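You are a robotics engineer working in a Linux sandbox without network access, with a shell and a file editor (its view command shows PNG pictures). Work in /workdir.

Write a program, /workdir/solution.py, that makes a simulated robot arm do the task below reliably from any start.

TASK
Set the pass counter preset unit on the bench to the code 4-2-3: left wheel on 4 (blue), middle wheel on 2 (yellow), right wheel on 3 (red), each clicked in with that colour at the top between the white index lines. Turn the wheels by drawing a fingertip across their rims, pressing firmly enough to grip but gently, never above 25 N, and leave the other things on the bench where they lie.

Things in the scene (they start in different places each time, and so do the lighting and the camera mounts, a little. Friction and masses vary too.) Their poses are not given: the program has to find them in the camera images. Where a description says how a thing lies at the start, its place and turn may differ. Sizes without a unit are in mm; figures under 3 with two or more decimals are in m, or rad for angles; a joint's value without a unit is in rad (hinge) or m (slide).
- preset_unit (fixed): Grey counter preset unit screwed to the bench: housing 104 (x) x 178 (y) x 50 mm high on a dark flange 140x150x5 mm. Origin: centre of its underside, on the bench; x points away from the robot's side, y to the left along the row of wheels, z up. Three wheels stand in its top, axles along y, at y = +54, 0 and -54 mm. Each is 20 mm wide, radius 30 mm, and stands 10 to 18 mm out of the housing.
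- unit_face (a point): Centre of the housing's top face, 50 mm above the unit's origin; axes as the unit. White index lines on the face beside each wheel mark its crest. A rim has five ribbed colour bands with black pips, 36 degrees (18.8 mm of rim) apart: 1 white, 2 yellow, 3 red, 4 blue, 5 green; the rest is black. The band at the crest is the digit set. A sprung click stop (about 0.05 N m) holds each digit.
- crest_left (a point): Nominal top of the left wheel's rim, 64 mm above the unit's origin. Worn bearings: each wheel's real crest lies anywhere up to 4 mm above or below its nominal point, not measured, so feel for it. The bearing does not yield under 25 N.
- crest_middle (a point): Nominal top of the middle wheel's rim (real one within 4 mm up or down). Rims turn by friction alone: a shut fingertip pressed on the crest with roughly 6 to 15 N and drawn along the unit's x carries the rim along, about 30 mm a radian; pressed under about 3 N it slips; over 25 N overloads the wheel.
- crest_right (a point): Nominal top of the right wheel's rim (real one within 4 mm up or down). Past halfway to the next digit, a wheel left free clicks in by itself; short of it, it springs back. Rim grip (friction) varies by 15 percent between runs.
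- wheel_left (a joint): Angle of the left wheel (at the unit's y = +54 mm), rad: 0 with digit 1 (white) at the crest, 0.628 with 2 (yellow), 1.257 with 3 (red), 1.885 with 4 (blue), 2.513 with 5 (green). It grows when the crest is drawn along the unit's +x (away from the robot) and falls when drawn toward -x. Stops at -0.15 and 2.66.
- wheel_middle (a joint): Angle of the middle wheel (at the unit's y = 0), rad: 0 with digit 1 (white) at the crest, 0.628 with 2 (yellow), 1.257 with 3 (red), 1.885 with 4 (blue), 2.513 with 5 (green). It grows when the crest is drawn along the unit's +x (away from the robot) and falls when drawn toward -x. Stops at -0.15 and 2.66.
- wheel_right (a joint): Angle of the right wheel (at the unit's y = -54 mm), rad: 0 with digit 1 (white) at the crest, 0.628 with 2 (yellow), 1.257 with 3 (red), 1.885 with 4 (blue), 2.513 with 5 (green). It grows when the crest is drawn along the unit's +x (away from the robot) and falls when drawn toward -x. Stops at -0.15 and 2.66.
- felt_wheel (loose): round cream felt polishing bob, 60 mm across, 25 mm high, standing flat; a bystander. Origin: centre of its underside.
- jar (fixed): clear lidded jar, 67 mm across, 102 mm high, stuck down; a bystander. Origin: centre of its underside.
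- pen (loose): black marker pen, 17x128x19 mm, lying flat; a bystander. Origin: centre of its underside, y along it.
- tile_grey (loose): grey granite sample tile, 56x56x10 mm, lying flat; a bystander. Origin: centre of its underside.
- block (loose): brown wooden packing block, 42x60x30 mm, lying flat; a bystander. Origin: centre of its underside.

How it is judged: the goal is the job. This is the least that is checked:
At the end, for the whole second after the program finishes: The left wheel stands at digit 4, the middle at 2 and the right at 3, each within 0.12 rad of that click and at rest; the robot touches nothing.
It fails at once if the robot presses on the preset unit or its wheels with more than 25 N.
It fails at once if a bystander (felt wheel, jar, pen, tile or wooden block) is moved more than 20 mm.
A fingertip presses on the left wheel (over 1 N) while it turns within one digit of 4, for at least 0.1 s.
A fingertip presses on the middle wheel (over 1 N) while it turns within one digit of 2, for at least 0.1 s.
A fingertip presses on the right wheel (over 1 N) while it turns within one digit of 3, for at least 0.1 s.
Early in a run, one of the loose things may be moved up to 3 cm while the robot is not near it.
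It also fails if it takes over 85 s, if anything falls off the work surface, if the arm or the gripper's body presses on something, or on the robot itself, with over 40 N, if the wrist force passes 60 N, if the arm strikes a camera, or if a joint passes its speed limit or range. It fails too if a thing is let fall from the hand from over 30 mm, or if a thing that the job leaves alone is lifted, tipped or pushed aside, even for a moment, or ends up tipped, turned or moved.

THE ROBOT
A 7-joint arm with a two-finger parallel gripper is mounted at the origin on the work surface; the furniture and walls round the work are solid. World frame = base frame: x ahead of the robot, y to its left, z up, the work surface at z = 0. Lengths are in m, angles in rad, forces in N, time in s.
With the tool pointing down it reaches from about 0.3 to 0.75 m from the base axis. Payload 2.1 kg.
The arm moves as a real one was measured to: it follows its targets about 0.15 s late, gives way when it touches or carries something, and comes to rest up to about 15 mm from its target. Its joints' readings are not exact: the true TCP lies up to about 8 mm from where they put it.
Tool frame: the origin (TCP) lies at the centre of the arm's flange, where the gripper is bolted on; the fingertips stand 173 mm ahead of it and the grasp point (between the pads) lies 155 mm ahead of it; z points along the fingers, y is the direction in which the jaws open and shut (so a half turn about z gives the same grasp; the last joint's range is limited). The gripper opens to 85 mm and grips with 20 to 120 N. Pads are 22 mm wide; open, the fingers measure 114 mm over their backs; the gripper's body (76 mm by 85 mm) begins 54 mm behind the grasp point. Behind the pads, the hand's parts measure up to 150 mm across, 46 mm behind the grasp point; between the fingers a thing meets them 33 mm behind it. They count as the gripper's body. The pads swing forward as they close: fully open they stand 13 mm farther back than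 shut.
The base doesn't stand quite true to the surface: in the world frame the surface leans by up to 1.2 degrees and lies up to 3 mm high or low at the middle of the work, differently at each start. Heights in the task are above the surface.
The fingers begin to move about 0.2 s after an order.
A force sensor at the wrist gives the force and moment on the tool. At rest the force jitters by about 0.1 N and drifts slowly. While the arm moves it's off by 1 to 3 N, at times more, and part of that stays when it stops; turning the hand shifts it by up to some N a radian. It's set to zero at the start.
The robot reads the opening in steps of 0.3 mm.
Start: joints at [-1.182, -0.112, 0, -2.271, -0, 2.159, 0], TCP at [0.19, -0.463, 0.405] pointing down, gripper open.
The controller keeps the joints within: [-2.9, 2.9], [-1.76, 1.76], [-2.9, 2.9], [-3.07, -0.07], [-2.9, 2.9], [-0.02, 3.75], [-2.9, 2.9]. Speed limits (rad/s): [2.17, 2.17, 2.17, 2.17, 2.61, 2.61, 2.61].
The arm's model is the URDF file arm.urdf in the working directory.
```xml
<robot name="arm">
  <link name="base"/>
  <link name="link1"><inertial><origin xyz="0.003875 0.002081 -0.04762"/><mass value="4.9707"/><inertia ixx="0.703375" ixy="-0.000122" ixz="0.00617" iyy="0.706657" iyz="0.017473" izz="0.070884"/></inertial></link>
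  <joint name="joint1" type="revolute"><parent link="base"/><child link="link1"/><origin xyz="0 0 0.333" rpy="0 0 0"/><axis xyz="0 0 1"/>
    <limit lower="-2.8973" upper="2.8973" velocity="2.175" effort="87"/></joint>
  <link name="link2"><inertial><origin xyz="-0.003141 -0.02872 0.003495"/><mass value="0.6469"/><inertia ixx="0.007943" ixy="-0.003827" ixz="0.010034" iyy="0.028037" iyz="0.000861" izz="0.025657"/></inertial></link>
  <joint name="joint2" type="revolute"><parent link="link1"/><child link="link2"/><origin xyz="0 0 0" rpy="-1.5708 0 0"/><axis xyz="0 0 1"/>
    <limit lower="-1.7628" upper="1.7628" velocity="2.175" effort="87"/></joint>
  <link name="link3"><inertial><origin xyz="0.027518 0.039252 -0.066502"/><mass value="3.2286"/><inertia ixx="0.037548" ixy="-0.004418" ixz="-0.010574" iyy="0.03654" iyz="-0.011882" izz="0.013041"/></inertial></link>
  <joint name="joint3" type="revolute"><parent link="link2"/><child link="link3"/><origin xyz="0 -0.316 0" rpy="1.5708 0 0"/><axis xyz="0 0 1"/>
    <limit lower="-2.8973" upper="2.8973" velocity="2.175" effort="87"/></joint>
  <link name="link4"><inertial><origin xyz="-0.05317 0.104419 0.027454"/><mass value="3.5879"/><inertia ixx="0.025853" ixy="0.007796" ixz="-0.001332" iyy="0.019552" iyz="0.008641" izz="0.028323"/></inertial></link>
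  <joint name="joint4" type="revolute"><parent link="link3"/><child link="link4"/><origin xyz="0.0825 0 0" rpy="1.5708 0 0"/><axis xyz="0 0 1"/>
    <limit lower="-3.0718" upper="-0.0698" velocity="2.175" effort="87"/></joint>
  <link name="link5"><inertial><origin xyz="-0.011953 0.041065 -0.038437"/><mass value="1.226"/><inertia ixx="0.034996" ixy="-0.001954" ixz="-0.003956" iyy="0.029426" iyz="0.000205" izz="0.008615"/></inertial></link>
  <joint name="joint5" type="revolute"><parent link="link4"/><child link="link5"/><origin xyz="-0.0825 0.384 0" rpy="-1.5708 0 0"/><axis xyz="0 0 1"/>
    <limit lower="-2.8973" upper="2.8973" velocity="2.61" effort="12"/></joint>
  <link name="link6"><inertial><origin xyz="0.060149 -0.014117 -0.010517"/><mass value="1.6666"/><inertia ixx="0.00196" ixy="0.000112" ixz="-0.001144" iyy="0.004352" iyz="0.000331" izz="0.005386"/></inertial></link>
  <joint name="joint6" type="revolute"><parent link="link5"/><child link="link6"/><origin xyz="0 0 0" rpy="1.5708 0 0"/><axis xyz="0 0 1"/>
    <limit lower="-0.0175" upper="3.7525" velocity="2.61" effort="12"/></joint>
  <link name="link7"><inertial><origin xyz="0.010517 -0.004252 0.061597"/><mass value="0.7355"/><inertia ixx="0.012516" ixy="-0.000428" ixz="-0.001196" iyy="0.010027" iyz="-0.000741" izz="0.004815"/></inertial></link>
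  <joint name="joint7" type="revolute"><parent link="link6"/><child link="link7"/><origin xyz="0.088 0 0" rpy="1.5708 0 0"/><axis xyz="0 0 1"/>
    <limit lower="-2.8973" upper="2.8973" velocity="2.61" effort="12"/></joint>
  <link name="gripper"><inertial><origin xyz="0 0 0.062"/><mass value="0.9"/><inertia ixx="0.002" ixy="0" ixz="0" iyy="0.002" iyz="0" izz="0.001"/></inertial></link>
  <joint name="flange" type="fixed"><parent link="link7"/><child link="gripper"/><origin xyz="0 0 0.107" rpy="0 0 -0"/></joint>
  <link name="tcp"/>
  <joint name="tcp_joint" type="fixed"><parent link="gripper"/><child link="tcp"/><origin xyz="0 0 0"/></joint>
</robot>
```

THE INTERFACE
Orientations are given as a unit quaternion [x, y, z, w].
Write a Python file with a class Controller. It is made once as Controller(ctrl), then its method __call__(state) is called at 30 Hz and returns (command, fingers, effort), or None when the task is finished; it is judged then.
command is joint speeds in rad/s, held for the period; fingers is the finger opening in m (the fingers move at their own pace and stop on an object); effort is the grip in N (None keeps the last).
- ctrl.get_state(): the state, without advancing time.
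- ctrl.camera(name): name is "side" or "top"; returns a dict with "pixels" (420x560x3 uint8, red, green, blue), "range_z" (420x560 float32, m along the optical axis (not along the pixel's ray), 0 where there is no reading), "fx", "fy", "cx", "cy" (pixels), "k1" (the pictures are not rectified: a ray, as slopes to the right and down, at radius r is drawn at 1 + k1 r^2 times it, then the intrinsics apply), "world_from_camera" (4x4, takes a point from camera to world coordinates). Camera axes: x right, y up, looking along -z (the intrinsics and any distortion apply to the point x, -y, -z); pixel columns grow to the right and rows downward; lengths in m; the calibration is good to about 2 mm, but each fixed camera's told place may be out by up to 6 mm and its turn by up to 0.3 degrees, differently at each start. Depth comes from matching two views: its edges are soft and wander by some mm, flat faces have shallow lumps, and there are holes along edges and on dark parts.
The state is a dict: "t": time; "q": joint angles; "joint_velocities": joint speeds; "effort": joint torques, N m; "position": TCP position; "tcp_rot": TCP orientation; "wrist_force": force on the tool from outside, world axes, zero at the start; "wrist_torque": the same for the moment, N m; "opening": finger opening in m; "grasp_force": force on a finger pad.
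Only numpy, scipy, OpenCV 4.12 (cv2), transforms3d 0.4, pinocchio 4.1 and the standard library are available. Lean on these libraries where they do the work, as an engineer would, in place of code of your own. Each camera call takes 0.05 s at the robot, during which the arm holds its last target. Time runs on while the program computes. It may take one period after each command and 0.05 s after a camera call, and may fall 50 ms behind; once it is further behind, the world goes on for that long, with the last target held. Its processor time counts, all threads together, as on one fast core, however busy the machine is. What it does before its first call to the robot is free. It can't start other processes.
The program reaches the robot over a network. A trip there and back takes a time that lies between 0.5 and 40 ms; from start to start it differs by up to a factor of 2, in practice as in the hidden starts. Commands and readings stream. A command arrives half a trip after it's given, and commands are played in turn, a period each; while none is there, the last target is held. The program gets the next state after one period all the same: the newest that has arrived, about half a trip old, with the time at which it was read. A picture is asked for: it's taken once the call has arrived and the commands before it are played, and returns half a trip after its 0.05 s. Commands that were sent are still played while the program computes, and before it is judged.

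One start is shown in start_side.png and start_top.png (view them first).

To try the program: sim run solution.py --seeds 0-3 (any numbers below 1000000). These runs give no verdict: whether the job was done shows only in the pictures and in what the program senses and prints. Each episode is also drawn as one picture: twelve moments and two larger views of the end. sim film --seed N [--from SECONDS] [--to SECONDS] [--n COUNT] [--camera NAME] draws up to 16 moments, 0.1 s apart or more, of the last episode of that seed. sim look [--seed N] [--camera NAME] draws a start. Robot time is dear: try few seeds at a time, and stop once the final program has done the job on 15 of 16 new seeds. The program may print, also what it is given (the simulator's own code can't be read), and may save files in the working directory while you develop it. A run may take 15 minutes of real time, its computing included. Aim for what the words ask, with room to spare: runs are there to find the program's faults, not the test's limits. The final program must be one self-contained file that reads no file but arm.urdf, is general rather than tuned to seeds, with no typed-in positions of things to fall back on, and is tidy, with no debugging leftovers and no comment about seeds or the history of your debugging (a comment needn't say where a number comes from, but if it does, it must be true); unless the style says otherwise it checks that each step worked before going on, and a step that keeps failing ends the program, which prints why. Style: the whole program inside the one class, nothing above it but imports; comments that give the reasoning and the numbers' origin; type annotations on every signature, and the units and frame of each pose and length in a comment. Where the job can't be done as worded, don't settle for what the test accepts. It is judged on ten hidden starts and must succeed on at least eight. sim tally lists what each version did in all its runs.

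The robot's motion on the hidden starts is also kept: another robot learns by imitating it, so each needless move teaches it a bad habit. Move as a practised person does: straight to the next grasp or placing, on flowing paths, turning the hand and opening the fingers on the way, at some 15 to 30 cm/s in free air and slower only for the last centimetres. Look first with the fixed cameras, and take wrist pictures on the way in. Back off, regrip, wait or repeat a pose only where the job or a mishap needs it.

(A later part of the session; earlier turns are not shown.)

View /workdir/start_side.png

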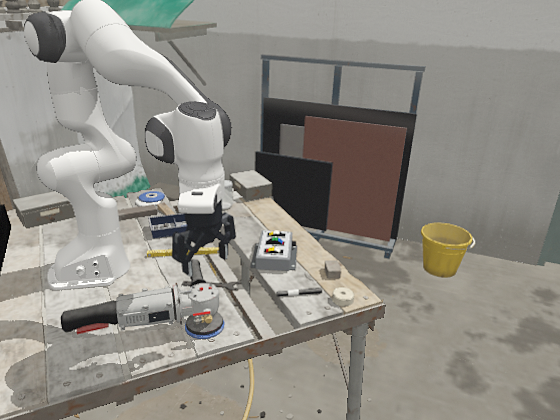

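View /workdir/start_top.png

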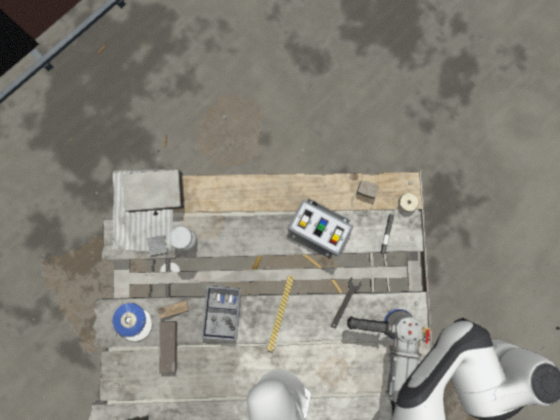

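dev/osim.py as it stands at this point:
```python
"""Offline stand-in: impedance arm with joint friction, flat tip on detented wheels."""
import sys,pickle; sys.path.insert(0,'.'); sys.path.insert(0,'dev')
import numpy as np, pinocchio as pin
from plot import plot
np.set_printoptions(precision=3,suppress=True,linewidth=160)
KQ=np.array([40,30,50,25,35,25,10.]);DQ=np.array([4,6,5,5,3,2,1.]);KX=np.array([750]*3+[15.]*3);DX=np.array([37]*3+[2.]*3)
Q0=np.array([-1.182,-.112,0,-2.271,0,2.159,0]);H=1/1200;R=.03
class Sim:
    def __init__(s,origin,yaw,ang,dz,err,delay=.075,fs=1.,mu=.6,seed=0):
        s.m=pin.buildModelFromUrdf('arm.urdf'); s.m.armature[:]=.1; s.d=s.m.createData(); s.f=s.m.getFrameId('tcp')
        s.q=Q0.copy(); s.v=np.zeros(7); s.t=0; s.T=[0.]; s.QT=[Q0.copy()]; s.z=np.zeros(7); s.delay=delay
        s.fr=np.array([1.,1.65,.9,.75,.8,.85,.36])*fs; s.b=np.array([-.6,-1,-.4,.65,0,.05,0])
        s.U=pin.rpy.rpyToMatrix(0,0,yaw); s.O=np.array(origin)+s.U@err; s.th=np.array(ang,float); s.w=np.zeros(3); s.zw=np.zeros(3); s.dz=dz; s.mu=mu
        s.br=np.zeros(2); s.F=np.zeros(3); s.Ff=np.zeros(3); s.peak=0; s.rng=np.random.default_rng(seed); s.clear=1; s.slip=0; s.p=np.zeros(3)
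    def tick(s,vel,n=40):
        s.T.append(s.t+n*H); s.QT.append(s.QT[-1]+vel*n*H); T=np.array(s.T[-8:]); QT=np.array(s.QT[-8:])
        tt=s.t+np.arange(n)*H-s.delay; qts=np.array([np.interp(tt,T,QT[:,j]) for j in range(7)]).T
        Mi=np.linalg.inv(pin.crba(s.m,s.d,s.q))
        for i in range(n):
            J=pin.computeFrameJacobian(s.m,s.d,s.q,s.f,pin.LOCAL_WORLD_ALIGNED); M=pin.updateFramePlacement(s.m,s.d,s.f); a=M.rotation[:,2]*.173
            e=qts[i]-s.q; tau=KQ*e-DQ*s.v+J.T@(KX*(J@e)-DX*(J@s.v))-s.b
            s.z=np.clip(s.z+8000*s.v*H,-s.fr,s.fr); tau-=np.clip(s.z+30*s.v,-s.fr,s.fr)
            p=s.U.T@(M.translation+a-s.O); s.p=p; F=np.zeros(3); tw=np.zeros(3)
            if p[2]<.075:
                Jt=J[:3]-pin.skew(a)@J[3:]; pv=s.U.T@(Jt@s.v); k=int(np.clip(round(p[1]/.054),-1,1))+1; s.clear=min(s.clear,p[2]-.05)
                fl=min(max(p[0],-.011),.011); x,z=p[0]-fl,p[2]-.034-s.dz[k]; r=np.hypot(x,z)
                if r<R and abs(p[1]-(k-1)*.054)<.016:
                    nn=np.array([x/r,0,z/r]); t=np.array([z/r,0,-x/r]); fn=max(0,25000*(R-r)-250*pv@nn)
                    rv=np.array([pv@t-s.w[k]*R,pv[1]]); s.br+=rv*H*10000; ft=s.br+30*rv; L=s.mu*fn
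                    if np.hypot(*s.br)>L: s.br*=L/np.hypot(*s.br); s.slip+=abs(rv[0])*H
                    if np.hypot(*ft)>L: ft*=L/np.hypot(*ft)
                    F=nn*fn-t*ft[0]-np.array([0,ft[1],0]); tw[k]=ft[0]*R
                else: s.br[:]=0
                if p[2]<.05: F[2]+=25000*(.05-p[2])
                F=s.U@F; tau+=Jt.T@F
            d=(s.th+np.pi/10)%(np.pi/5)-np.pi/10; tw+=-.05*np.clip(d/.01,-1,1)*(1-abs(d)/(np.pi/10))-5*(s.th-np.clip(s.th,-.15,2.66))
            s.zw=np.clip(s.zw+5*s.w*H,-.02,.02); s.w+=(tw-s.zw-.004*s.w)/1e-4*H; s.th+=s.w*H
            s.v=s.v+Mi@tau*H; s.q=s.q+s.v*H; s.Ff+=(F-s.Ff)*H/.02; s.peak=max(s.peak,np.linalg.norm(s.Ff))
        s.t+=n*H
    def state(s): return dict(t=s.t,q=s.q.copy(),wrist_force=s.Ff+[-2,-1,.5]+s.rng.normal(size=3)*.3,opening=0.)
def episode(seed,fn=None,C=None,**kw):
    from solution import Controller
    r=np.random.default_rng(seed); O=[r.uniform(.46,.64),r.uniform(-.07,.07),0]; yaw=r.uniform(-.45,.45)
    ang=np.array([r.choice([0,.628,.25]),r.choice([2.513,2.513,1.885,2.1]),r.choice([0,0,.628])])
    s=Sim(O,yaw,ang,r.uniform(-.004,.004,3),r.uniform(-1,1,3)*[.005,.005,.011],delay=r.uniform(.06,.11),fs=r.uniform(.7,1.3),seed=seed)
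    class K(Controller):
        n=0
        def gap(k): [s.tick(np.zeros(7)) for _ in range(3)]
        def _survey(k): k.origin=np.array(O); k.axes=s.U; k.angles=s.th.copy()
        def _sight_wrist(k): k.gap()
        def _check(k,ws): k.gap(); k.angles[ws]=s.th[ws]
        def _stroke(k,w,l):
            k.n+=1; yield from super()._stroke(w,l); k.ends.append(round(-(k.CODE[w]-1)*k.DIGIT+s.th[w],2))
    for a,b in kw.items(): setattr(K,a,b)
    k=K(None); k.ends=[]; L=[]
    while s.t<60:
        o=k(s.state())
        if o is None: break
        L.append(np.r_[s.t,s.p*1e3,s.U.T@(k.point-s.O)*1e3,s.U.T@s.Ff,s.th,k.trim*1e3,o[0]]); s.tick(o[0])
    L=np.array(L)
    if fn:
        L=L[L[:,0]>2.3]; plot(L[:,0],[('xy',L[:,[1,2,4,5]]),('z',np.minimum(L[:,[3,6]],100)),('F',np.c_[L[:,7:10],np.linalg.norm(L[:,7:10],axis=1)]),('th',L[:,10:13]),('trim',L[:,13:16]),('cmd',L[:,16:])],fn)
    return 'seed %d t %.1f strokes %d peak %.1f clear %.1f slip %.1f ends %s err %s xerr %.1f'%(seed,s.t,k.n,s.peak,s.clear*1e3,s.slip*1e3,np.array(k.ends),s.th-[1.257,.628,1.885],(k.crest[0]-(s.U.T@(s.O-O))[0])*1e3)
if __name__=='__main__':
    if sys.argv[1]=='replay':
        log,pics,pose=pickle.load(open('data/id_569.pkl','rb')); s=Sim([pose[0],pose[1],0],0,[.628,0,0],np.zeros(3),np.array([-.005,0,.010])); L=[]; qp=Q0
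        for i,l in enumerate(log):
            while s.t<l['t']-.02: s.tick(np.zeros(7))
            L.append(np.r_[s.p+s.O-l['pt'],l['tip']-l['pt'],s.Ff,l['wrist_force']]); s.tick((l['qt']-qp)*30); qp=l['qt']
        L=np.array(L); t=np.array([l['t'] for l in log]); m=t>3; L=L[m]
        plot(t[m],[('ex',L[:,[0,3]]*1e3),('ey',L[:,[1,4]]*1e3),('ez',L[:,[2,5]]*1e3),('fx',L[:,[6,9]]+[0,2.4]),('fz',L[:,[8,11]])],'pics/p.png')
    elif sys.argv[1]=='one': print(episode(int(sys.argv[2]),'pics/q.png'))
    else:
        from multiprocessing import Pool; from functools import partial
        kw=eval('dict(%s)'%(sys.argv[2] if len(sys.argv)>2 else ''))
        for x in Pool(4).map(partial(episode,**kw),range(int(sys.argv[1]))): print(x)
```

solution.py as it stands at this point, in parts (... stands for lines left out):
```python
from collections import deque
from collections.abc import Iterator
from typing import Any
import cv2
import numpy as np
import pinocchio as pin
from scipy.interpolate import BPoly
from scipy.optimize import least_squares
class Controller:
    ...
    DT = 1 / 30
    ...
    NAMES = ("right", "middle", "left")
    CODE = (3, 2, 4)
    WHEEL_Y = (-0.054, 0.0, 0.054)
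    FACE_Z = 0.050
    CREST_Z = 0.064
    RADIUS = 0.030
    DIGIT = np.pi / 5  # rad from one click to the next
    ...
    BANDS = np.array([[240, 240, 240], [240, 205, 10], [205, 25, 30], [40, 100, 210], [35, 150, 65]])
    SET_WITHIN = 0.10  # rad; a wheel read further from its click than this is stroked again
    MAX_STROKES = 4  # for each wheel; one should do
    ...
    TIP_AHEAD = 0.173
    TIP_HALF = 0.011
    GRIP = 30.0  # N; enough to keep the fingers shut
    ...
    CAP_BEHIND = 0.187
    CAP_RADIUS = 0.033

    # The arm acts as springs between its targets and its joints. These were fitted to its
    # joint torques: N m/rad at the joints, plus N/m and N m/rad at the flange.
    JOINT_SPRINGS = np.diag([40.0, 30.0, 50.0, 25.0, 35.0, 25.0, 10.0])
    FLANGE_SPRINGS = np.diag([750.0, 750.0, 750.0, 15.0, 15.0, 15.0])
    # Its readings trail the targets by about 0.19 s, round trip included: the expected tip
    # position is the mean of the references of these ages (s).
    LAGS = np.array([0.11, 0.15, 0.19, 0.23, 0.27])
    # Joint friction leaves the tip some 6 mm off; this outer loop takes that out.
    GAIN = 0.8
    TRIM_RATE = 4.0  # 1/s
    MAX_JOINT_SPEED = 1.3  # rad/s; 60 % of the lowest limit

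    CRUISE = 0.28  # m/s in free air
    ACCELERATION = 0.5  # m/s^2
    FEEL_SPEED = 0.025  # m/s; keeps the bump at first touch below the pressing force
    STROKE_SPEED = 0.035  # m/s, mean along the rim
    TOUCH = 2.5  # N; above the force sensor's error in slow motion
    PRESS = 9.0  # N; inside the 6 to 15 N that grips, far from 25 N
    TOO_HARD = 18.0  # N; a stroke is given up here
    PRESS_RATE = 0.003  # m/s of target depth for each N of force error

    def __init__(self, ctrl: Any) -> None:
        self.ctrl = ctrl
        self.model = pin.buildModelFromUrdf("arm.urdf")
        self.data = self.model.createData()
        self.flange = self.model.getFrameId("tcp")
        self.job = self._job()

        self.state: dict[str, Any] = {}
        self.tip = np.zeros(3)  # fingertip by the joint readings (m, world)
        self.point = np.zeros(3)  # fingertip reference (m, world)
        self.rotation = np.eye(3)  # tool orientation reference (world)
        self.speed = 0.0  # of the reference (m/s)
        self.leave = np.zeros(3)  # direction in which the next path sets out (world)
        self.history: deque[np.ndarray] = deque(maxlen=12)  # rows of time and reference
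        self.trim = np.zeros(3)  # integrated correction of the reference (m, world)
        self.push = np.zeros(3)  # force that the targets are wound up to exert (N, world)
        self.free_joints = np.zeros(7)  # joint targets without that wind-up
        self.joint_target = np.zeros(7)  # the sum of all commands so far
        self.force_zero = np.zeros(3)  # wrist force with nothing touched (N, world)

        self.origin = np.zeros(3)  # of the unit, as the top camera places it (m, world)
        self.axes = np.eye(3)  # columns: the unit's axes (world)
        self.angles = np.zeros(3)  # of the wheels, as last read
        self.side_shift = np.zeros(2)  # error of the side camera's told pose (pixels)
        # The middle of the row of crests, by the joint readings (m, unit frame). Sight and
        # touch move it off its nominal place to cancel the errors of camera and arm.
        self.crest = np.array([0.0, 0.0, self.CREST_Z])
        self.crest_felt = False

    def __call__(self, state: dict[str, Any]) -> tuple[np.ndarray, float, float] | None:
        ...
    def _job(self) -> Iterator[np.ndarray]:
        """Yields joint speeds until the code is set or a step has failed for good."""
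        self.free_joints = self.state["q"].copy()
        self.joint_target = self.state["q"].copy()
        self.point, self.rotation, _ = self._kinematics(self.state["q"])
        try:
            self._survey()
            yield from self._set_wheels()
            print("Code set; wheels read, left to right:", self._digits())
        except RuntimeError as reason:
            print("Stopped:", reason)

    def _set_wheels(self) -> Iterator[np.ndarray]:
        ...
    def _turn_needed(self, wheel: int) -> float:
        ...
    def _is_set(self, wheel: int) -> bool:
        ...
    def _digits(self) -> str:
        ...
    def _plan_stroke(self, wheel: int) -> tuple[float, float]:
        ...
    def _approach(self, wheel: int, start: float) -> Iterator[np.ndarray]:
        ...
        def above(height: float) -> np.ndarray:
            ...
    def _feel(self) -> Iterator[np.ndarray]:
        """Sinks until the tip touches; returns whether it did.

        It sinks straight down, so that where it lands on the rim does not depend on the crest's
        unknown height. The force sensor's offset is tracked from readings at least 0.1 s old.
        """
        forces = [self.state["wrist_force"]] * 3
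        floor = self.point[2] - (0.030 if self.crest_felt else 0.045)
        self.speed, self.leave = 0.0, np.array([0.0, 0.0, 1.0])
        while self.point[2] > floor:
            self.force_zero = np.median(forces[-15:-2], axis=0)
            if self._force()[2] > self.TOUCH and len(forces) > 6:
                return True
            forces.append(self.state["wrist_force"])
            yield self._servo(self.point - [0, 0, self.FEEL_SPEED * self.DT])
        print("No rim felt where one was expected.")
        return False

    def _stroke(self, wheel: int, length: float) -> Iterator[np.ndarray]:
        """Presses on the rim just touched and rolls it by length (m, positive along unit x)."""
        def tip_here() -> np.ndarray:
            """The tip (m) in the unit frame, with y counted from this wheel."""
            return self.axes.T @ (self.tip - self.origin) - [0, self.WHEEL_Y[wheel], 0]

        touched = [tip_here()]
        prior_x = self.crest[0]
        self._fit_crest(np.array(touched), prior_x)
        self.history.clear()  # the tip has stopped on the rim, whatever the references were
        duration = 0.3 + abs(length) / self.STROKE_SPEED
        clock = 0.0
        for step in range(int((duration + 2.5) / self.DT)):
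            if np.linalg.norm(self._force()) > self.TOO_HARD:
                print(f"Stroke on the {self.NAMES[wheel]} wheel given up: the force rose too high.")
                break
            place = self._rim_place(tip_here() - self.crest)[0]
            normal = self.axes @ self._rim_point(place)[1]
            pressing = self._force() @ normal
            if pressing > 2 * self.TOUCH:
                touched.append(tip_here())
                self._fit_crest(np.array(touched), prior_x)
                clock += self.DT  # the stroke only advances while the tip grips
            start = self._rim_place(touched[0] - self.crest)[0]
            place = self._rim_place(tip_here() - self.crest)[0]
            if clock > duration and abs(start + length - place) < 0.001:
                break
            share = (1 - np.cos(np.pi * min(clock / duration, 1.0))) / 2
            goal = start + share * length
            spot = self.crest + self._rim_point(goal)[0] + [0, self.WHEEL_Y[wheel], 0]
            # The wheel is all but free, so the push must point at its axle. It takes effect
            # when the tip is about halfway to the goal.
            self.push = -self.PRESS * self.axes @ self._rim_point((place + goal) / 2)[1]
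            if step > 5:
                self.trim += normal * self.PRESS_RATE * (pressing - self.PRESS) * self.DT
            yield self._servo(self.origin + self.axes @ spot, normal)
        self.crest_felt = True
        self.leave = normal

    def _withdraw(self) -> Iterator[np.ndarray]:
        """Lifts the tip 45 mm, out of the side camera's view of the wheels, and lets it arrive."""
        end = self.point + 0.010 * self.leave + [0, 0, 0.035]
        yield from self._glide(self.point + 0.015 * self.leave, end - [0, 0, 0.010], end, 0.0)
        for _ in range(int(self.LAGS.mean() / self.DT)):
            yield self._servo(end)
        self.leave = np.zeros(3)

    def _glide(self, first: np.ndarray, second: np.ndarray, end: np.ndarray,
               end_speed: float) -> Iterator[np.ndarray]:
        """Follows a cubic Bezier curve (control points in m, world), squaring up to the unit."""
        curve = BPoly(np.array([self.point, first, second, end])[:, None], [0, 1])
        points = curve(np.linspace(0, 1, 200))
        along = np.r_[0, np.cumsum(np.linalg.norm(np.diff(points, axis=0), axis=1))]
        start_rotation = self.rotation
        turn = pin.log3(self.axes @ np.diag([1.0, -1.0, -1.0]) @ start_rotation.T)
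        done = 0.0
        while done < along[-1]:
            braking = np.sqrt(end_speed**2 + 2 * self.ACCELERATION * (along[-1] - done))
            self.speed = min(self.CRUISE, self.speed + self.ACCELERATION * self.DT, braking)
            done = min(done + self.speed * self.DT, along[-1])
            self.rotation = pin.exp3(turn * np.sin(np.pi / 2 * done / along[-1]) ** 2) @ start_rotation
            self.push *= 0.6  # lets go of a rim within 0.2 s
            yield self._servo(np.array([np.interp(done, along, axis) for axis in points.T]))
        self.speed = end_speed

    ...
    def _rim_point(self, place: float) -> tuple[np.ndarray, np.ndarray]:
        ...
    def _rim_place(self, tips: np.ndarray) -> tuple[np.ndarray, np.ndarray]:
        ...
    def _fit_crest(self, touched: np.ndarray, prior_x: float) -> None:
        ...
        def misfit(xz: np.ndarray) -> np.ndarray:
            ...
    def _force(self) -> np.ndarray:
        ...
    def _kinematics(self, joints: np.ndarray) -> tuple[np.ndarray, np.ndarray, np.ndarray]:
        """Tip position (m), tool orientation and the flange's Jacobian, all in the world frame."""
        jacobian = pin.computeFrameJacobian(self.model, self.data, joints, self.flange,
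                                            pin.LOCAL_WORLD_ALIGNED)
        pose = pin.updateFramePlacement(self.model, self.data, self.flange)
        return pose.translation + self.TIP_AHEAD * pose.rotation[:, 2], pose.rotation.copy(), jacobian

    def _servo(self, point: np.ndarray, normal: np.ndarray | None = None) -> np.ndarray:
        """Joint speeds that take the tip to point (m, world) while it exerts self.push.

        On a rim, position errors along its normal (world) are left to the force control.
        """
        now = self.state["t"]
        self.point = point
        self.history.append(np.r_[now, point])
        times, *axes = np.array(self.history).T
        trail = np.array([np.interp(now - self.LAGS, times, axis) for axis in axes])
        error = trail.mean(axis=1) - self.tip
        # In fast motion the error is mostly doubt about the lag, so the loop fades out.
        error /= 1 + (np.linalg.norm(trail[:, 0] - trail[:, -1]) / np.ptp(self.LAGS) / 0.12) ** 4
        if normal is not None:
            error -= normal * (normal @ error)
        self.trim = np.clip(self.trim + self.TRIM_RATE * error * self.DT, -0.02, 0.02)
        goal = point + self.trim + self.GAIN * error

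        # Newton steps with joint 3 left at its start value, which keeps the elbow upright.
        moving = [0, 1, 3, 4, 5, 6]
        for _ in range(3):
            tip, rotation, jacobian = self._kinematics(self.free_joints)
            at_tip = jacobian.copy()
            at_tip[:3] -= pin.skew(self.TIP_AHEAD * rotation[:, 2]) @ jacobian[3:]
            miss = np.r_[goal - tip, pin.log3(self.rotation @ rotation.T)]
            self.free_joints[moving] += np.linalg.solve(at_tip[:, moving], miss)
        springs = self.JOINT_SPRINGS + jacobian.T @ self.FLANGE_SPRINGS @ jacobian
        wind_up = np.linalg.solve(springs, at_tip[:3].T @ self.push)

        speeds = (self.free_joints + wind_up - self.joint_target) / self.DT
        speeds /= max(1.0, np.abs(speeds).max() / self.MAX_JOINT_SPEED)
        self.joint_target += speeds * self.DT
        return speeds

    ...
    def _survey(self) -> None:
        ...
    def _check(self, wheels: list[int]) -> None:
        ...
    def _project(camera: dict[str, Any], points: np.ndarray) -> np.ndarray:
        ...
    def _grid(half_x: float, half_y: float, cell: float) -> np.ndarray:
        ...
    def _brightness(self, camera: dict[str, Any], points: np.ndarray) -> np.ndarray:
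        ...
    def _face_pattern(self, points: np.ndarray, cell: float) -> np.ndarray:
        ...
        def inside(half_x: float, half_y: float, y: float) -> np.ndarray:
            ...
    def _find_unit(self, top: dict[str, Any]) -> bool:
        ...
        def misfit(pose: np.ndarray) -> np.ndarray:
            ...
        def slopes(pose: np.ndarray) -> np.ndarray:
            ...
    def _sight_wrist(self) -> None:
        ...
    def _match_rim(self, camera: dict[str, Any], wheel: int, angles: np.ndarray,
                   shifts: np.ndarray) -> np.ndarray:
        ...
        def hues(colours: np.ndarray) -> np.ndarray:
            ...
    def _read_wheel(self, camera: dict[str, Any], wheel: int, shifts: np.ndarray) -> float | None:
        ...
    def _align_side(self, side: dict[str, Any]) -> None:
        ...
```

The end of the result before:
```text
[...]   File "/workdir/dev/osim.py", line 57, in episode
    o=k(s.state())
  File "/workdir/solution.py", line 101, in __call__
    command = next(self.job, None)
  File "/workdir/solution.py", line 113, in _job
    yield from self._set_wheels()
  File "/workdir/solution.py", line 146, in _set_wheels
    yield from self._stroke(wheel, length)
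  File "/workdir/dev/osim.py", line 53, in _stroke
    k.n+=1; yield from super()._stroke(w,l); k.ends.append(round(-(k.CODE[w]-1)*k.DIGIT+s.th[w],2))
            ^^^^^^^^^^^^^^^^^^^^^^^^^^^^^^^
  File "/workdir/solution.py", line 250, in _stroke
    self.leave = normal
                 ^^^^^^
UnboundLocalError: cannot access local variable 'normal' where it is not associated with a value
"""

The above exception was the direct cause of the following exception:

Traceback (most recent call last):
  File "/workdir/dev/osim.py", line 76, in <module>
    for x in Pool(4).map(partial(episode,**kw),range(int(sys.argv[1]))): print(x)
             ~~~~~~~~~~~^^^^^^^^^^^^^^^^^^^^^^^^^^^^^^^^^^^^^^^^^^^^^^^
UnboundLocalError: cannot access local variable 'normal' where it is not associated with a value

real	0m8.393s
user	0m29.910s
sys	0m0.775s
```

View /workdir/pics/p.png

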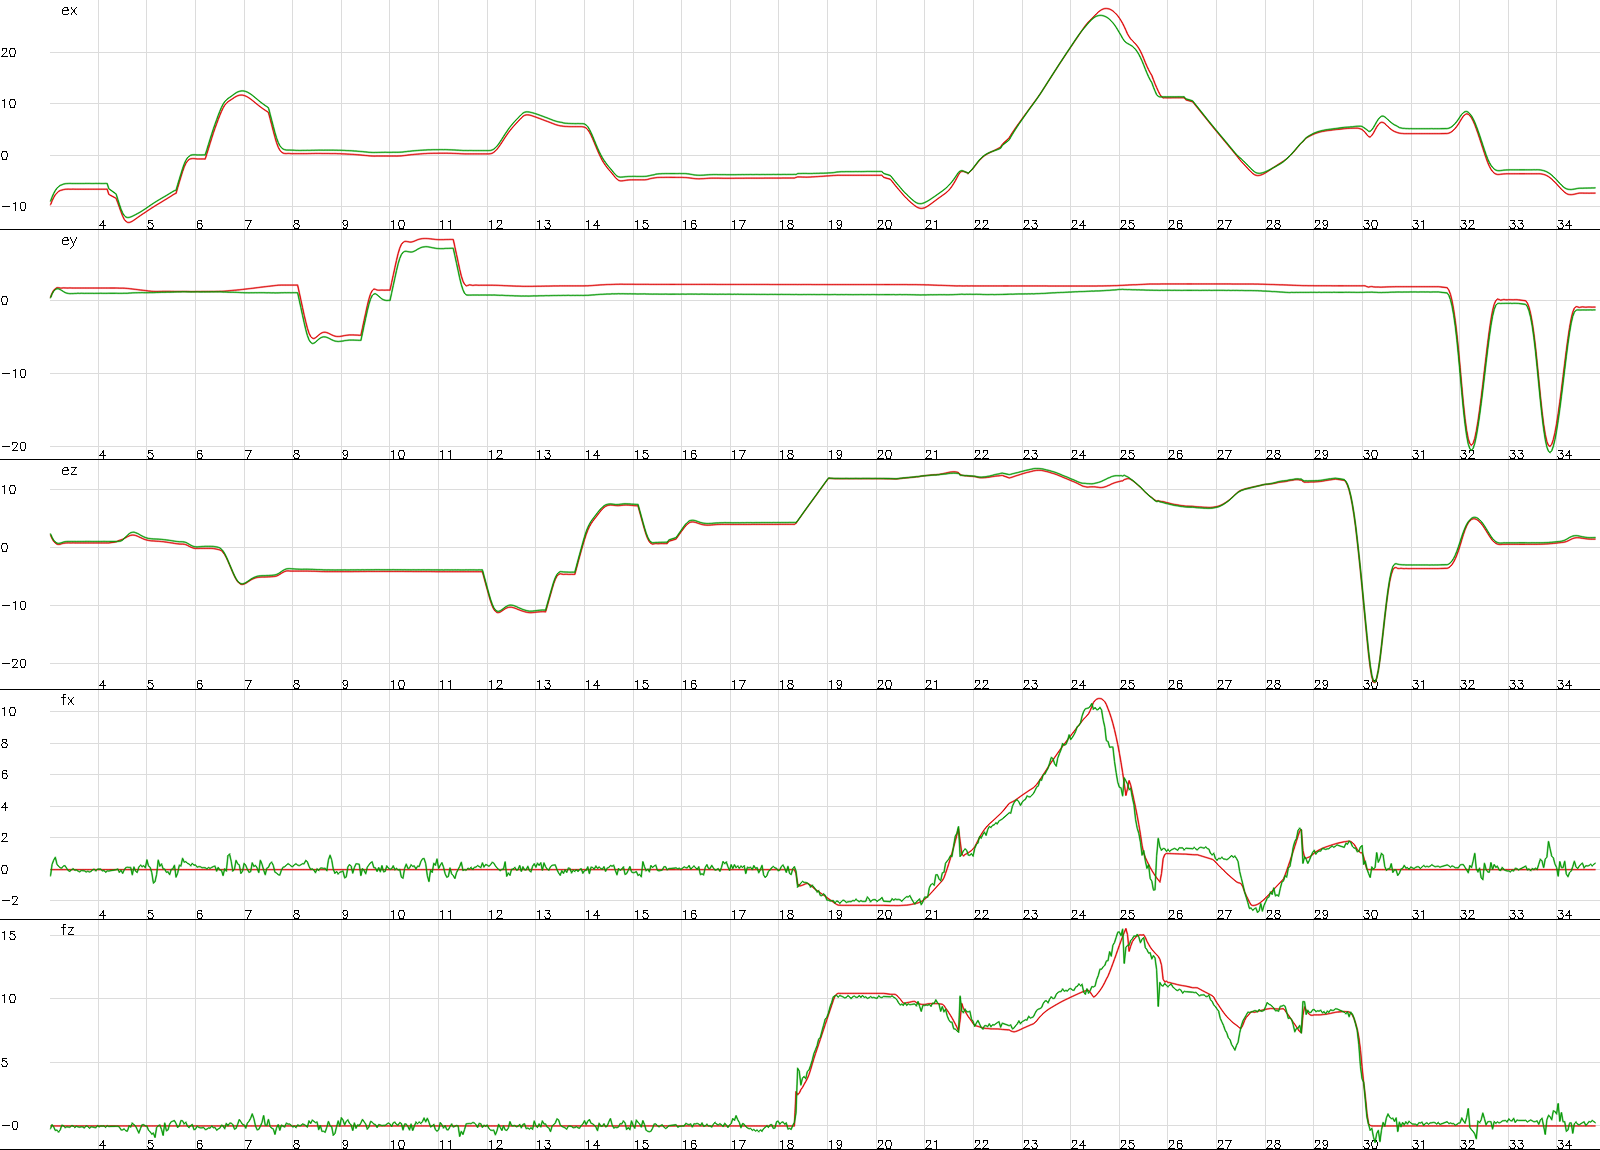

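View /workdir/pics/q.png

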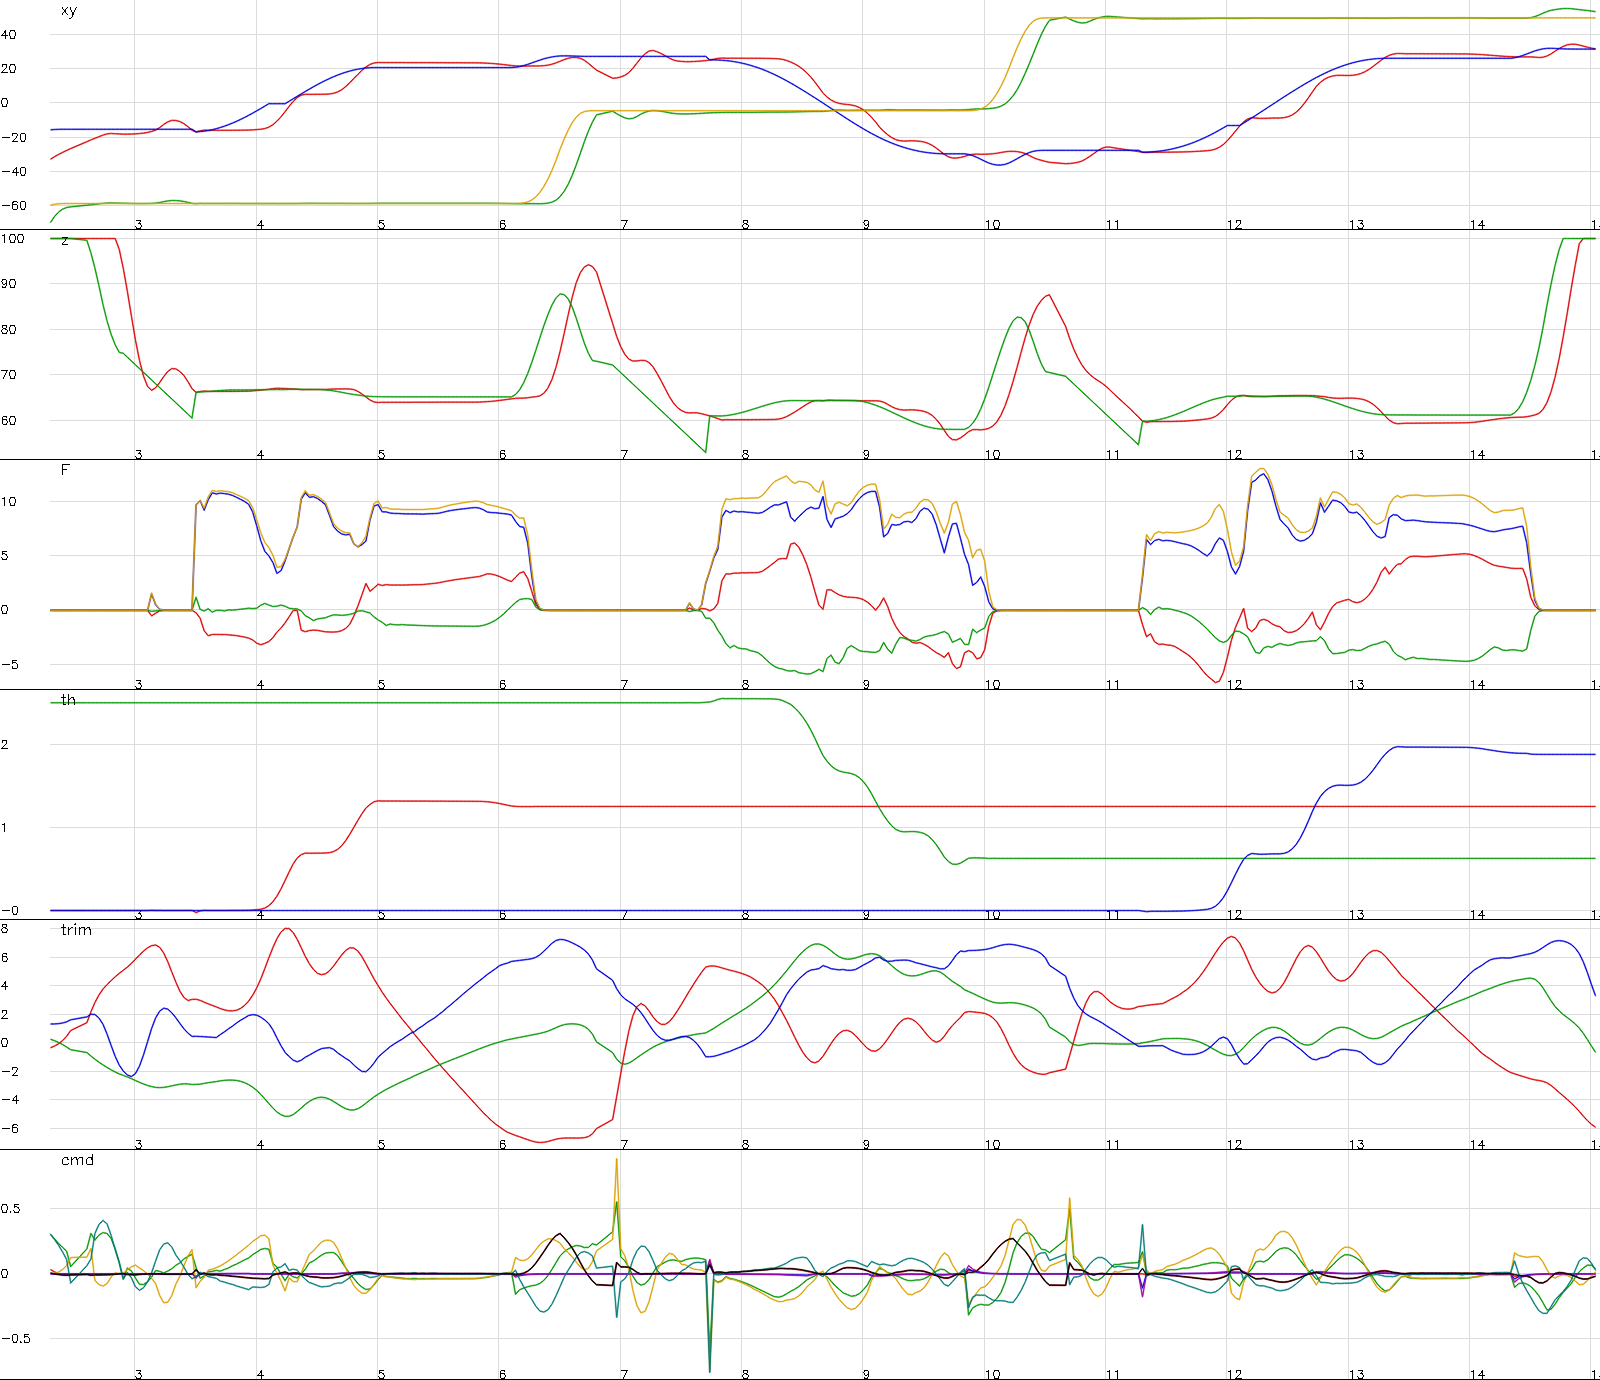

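```bash
cd /workdir; python - <<'E'
import re
s=open('solution.py').read()
def rep(a,b):
    global s
    assert s.count(a)==1,a
    s=s.replace(a,b)
def between(a,b,new):
    global s
    i=s.index(a); j=s.index(b,i); s=s[:i]+new+s[j:]
between("    # Its readings trail","    MAX_JOINT_SPEED",'''    # Dry friction of the joints (N m), from the same torques; three quarters of it are fed forward.
    FRICTION = 0.75 * np.array([1.0, 1.65, 0.0, 0.75, 0.0, 0.85, 0.36])
    # Its readings trail the targets by about 0.21 s, round trip included: the expected tip
    # position is the mean of the references of these ages (s).
    LAGS = np.array([0.13, 0.17, 0.21, 0.25, 0.29])
    # An outer loop takes out the rest. It is soft, because it acts through that lag.
    GAIN = 150.0  # N/m
    TRIM_RATE = 1500.0  # N/(m s)
''')
rep("    PRESS_RATE = 0.003  # m/s of target depth for each N of force error\n","    PRESS_RATE = 2.0  # 1/s; how fast an error of that force is trimmed out\n    EASE = 0.15\n")
between("        self.trim = np.zeros(3)","        self.joint_target",'''        self.trim = np.zeros(3)  # integral part of the outer loop (N, world)
        self.push = np.zeros(3)  # force that the tip is to exert (N, world)
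        self.free_joints = np.zeros(7)  # joint angles that put the tip on its reference
''')
rep("yield self._servo(self.point - [0, 0, self.FEEL_SPEED * self.DT])","yield self._servo(self.point + sink * self.DT, sink)")
rep("        forces = [self.state[\"wrist_force\"]] * 3\n","        sink = np.array([0.0, 0.0, -self.FEEL_SPEED])\n        forces = [self.state[\"wrist_force\"]] * 3\n")
between("        duration = 0.3 +","        self.crest_felt = True",'''        duration = 0.3 + abs(length) / self.STROKE_SPEED
        clock = 0.0
        for _ in range(int((duration + 2.5) / self.DT)):
            if np.linalg.norm(self._force()) > self.TOO_HARD:
                print(f"Stroke on the {self.NAMES[wheel]} wheel given up: the force rose too high.")
                break
            pressing = self._force() @ self.leave
            gripping = pressing > self.GRIPS
            if gripping:
                touched.append(tip_here())
                self._fit_crest(np.array(touched), prior_x)
                clock += self.DT  # the stroke only advances while the tip grips
            start, place = self._rim_place(np.array([touched[0], tip_here()]) - self.crest)[0]
            self.leave = self.axes @ self._rim_point(place)[1]
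            if clock > duration and abs(start + length - place) < 0.002:
                break  # near enough for the click stop to take over
            phase = np.pi * min(clock / duration, 1.0)
            goal = start + length * (1 - np.cos(phase)) / 2
            speed = gripping * length * np.sin(phase) * np.pi / (2 * duration)
            spot, normal = self._rim_point(goal)
            point = self.origin + self.axes @ (self.crest + spot + [0, self.WHEEL_Y[wheel], 0])
            velocity = speed * self.axes @ np.cross([0, 1, 0], normal)
            # The wheel is all but free, so the push must point at its axle. It takes effect
            # when the tip is about halfway to the goal.
            self.push = -self.PRESS * self.axes @ self._rim_point((place + goal) / 2)[1]
            self.trim += self.leave * self.PRESS_RATE * (pressing - self.PRESS) * self.DT
            yield self._servo(point, velocity, np.cross(self.axes[:, 1], self.leave))
        self.trim = free_trim
''')
rep("        self.leave = normal\n","")
rep("        prior_x = self.crest[0]\n","        prior_x, free_trim = self.crest[0], self.trim.copy()\n")
rep("    PRESS = 9.0 ","    GRIPS = 4.5  # N; the rim slips under about 3 N\n    PRESS = 9.0 ")
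rep("yield self._servo(end)","yield self._servo(end, np.zeros(3))")
rep("end - [0, 0, 0.010], end, 0.0)","end - [0, 0, 0.010], end, self.FEEL_SPEED)")
between("            braking =","            done = min",'''            left = along[-1] - done
            # The braking tapers off; a sudden end to it would make the soft arm overshoot.
            braking = np.sqrt((self.ACCELERATION * self.EASE) ** 2 + 2 * self.ACCELERATION * left)
            braking += end_speed - self.ACCELERATION * self.EASE
            self.speed = min(self.CRUISE, self.speed + self.ACCELERATION * self.DT, braking)
''')
rep("            yield self._servo(np.array([np.interp(done, along, axis) for axis in points.T]))\n","""            point = np.array([np.interp(done, along, axis) for axis in points.T])
            yield self._servo(point, (point - self.point) / self.DT)
""")
between("    def _servo","        now =",'''    def _servo(self, point: np.ndarray, velocity: np.ndarray,
               tangent: np.ndarray | None = None) -> np.ndarray:
        """Joint speeds that take the tip through point (m) at velocity (m/s), exerting self.push.

        On a rim, only the position along its tangent is corrected. All is in the world frame.
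        """
''')
between("        if normal is not None","        # Newton",'''        if tangent is not None:
            error = tangent * (tangent @ error)
        self.trim = np.clip(self.trim + self.TRIM_RATE * error * self.DT, -10.0, 10.0)

''')
rep("miss = np.r_[goal - tip,","miss = np.r_[point - tip,")
between("        springs =","        speeds /=",'''        rates = np.zeros(7)
        rates[moving] = np.linalg.solve(at_tip[:, moving], np.r_[velocity, 0, 0, 0])

        # The targets stand off by as much as makes the springs give the torques wanted.
        torques = at_tip[:3].T @ (self.push + self.trim + self.GAIN * error)
        torques += self.FRICTION * np.tanh(rates / 0.02)
        springs = self.JOINT_SPRINGS + jacobian.T @ self.FLANGE_SPRINGS @ jacobian
        wanted = self.free_joints + np.linalg.solve(springs, torques)
        speeds = 0.6 * (wanted - self.joint_target) / self.DT  # spreads steps over a few periods
''')
open('solution.py','w').write(s)
s=open('dev/osim.py').read()
rep("k.trim*1e3,o[0]])","k.trim,o[0],k.on])")
rep("('cmd',L[:,16:])","('cmd',L[:,16:23])")
rep("        n=0\n","        n=0; on=0\n        def _feel(k):\n            k.on=1; r=yield from super()._feel(); k.on=0; return r\n")
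rep("k.n+=1; yield from super()._stroke(w,l);","k.n+=1; k.on=2; yield from super()._stroke(w,l); k.on=0;")
rep("    if fn:\n","""    Fm=np.linalg.norm(L[:,7:10],axis=1); on=L[:,23]==2; core=on&np.roll(on,8); vz=np.gradient(L[:,3],L[:,0])[L[:,23]==1]
    tch=on&~np.roll(on,1); pre=np.roll(tch,-1)
    ex=' F %.1f..%.1f feelv %.0f..%.0f land %.1f rough %.3f'%(Fm[core].min(),Fm[core].max(),vz.min(),vz.max(),np.abs(L[pre,1:3]-L[pre,4:6]).max(),np.diff(L[:,16:23],axis=0).std())
    if fn:
""")
rep("(s.U.T@(s.O-O))[0])*1e3)","(s.U.T@(s.O-O))[0])*1e3)+ex")
rep("ends %s err %s xerr","ends %s err %.2f xerr"); rep("s.th-[1.257,.628,1.885]","abs(s.th-[1.257,.628,1.885]).max()")
open('dev/osim.py','w').write(s)
E
export OMP_NUM_THREADS=1; python dev/osim.py one 0; python dev/osim.py 12 | grep -v ^Code
```

View /workdir/pics/q.png

```text
Code set; wheels read, left to right: 4.00, 2.00, 3.00
seed 0 t 12.9 strokes 3 peak 11.7 clear 8.5 slip 2.8 ends [ 0.03 -0.05  0.01] err 0.00 xerr 0.1 F 5.6..11.7 feelv -99..4 land 1.1 rough 0.038
seed 0 t 12.9 strokes 3 peak 11.7 clear 8.5 slip 2.8 ends [ 0.03 -0.05  0.01] err 0.00 xerr 0.1 F 5.6..11.7 feelv -99..4 land 1.1 rough 0.038
seed 1 t 12.8 strokes 3 peak 11.8 clear 7.4 slip 2.1 ends [-0.03 -0.04  0.03] err 0.00 xerr 0.0 F 4.7..11.8 feelv -98..3 land 0.9 rough 0.046
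seed 2 t 13.0 strokes 3 peak 11.2 clear 4.7 slip 3.6 ends [ 0.   -0.06  0.01] err 0.00 xerr 0.0 F 3.4..11.2 feelv -98..-0 land 1.4 rough 0.048
seed 3 t 12.5 strokes 3 peak 12.2 clear 5.4 slip 2.4 ends [-0.03 -0.04  0.01] err 0.00 xerr 0.1 F 2.2..12.2 feelv -97..-2 land 0.9 rough 0.049
seed 4 t 13.1 strokes 3 peak 11.4 clear 5.3 slip 1.7 ends [-0.02 -0.    0.04] err 0.00 xerr 0.0 F 4.5..11.3 feelv -100..3 land 1.2 rough 0.041
seed 5 t 12.6 strokes 3 peak 10.8 clear 6.9 slip 3.8 ends [ 0.01 -0.07  0.05] err 0.00 xerr 0.0 F 6.3..10.7 feelv -102..1 land 2.0 rough 0.039
seed 6 t 14.3 strokes 3 peak 11.3 clear 6.6 slip 2.6 ends [-0.05 -0.05  0.05] err 0.00 xerr -0.0 F 3.5..11.3 feelv -97..1 land 0.9 rough 0.044
seed 7 t 13.6 strokes 3 peak 11.2 clear 3.1 slip 2.5 ends [-0.04 -0.05  0.03] err 0.00 xerr 0.0 F 4.7..11.2 feelv -99..1 land 1.1 rough 0.046
seed 8 t 12.9 strokes 3 peak 11.0 clear 7.2 slip 1.8 ends [ 0.01 -0.05  0.01] err 0.00 xerr 0.1 F 4.2..10.9 feelv -102..0 land 1.5 rough 0.049
seed 9 t 12.7 strokes 3 peak 10.6 clear 11.1 slip 1.3 ends [ 0.02 -0.04  0.02] err 0.00 xerr 0.0 F 4.6..10.6 feelv -99..2 land 1.4 rough 0.047
seed 10 t 12.0 strokes 3 peak 11.4 clear 6.8 slip 2.4 ends [ 0.02 -0.05  0.04] err 0.00 xerr 0.1 F 6.6..11.4 feelv -101..3 land 1.5 rough 0.044
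seed 11 t 13.3 strokes 3 peak 12.2 clear 3.0 slip 3.2 ends [-0.   -0.04  0.03] err 0.00 xerr 0.1 F 2.5..12.0 feelv -97..-3 land 0.9 rough 0.045
```

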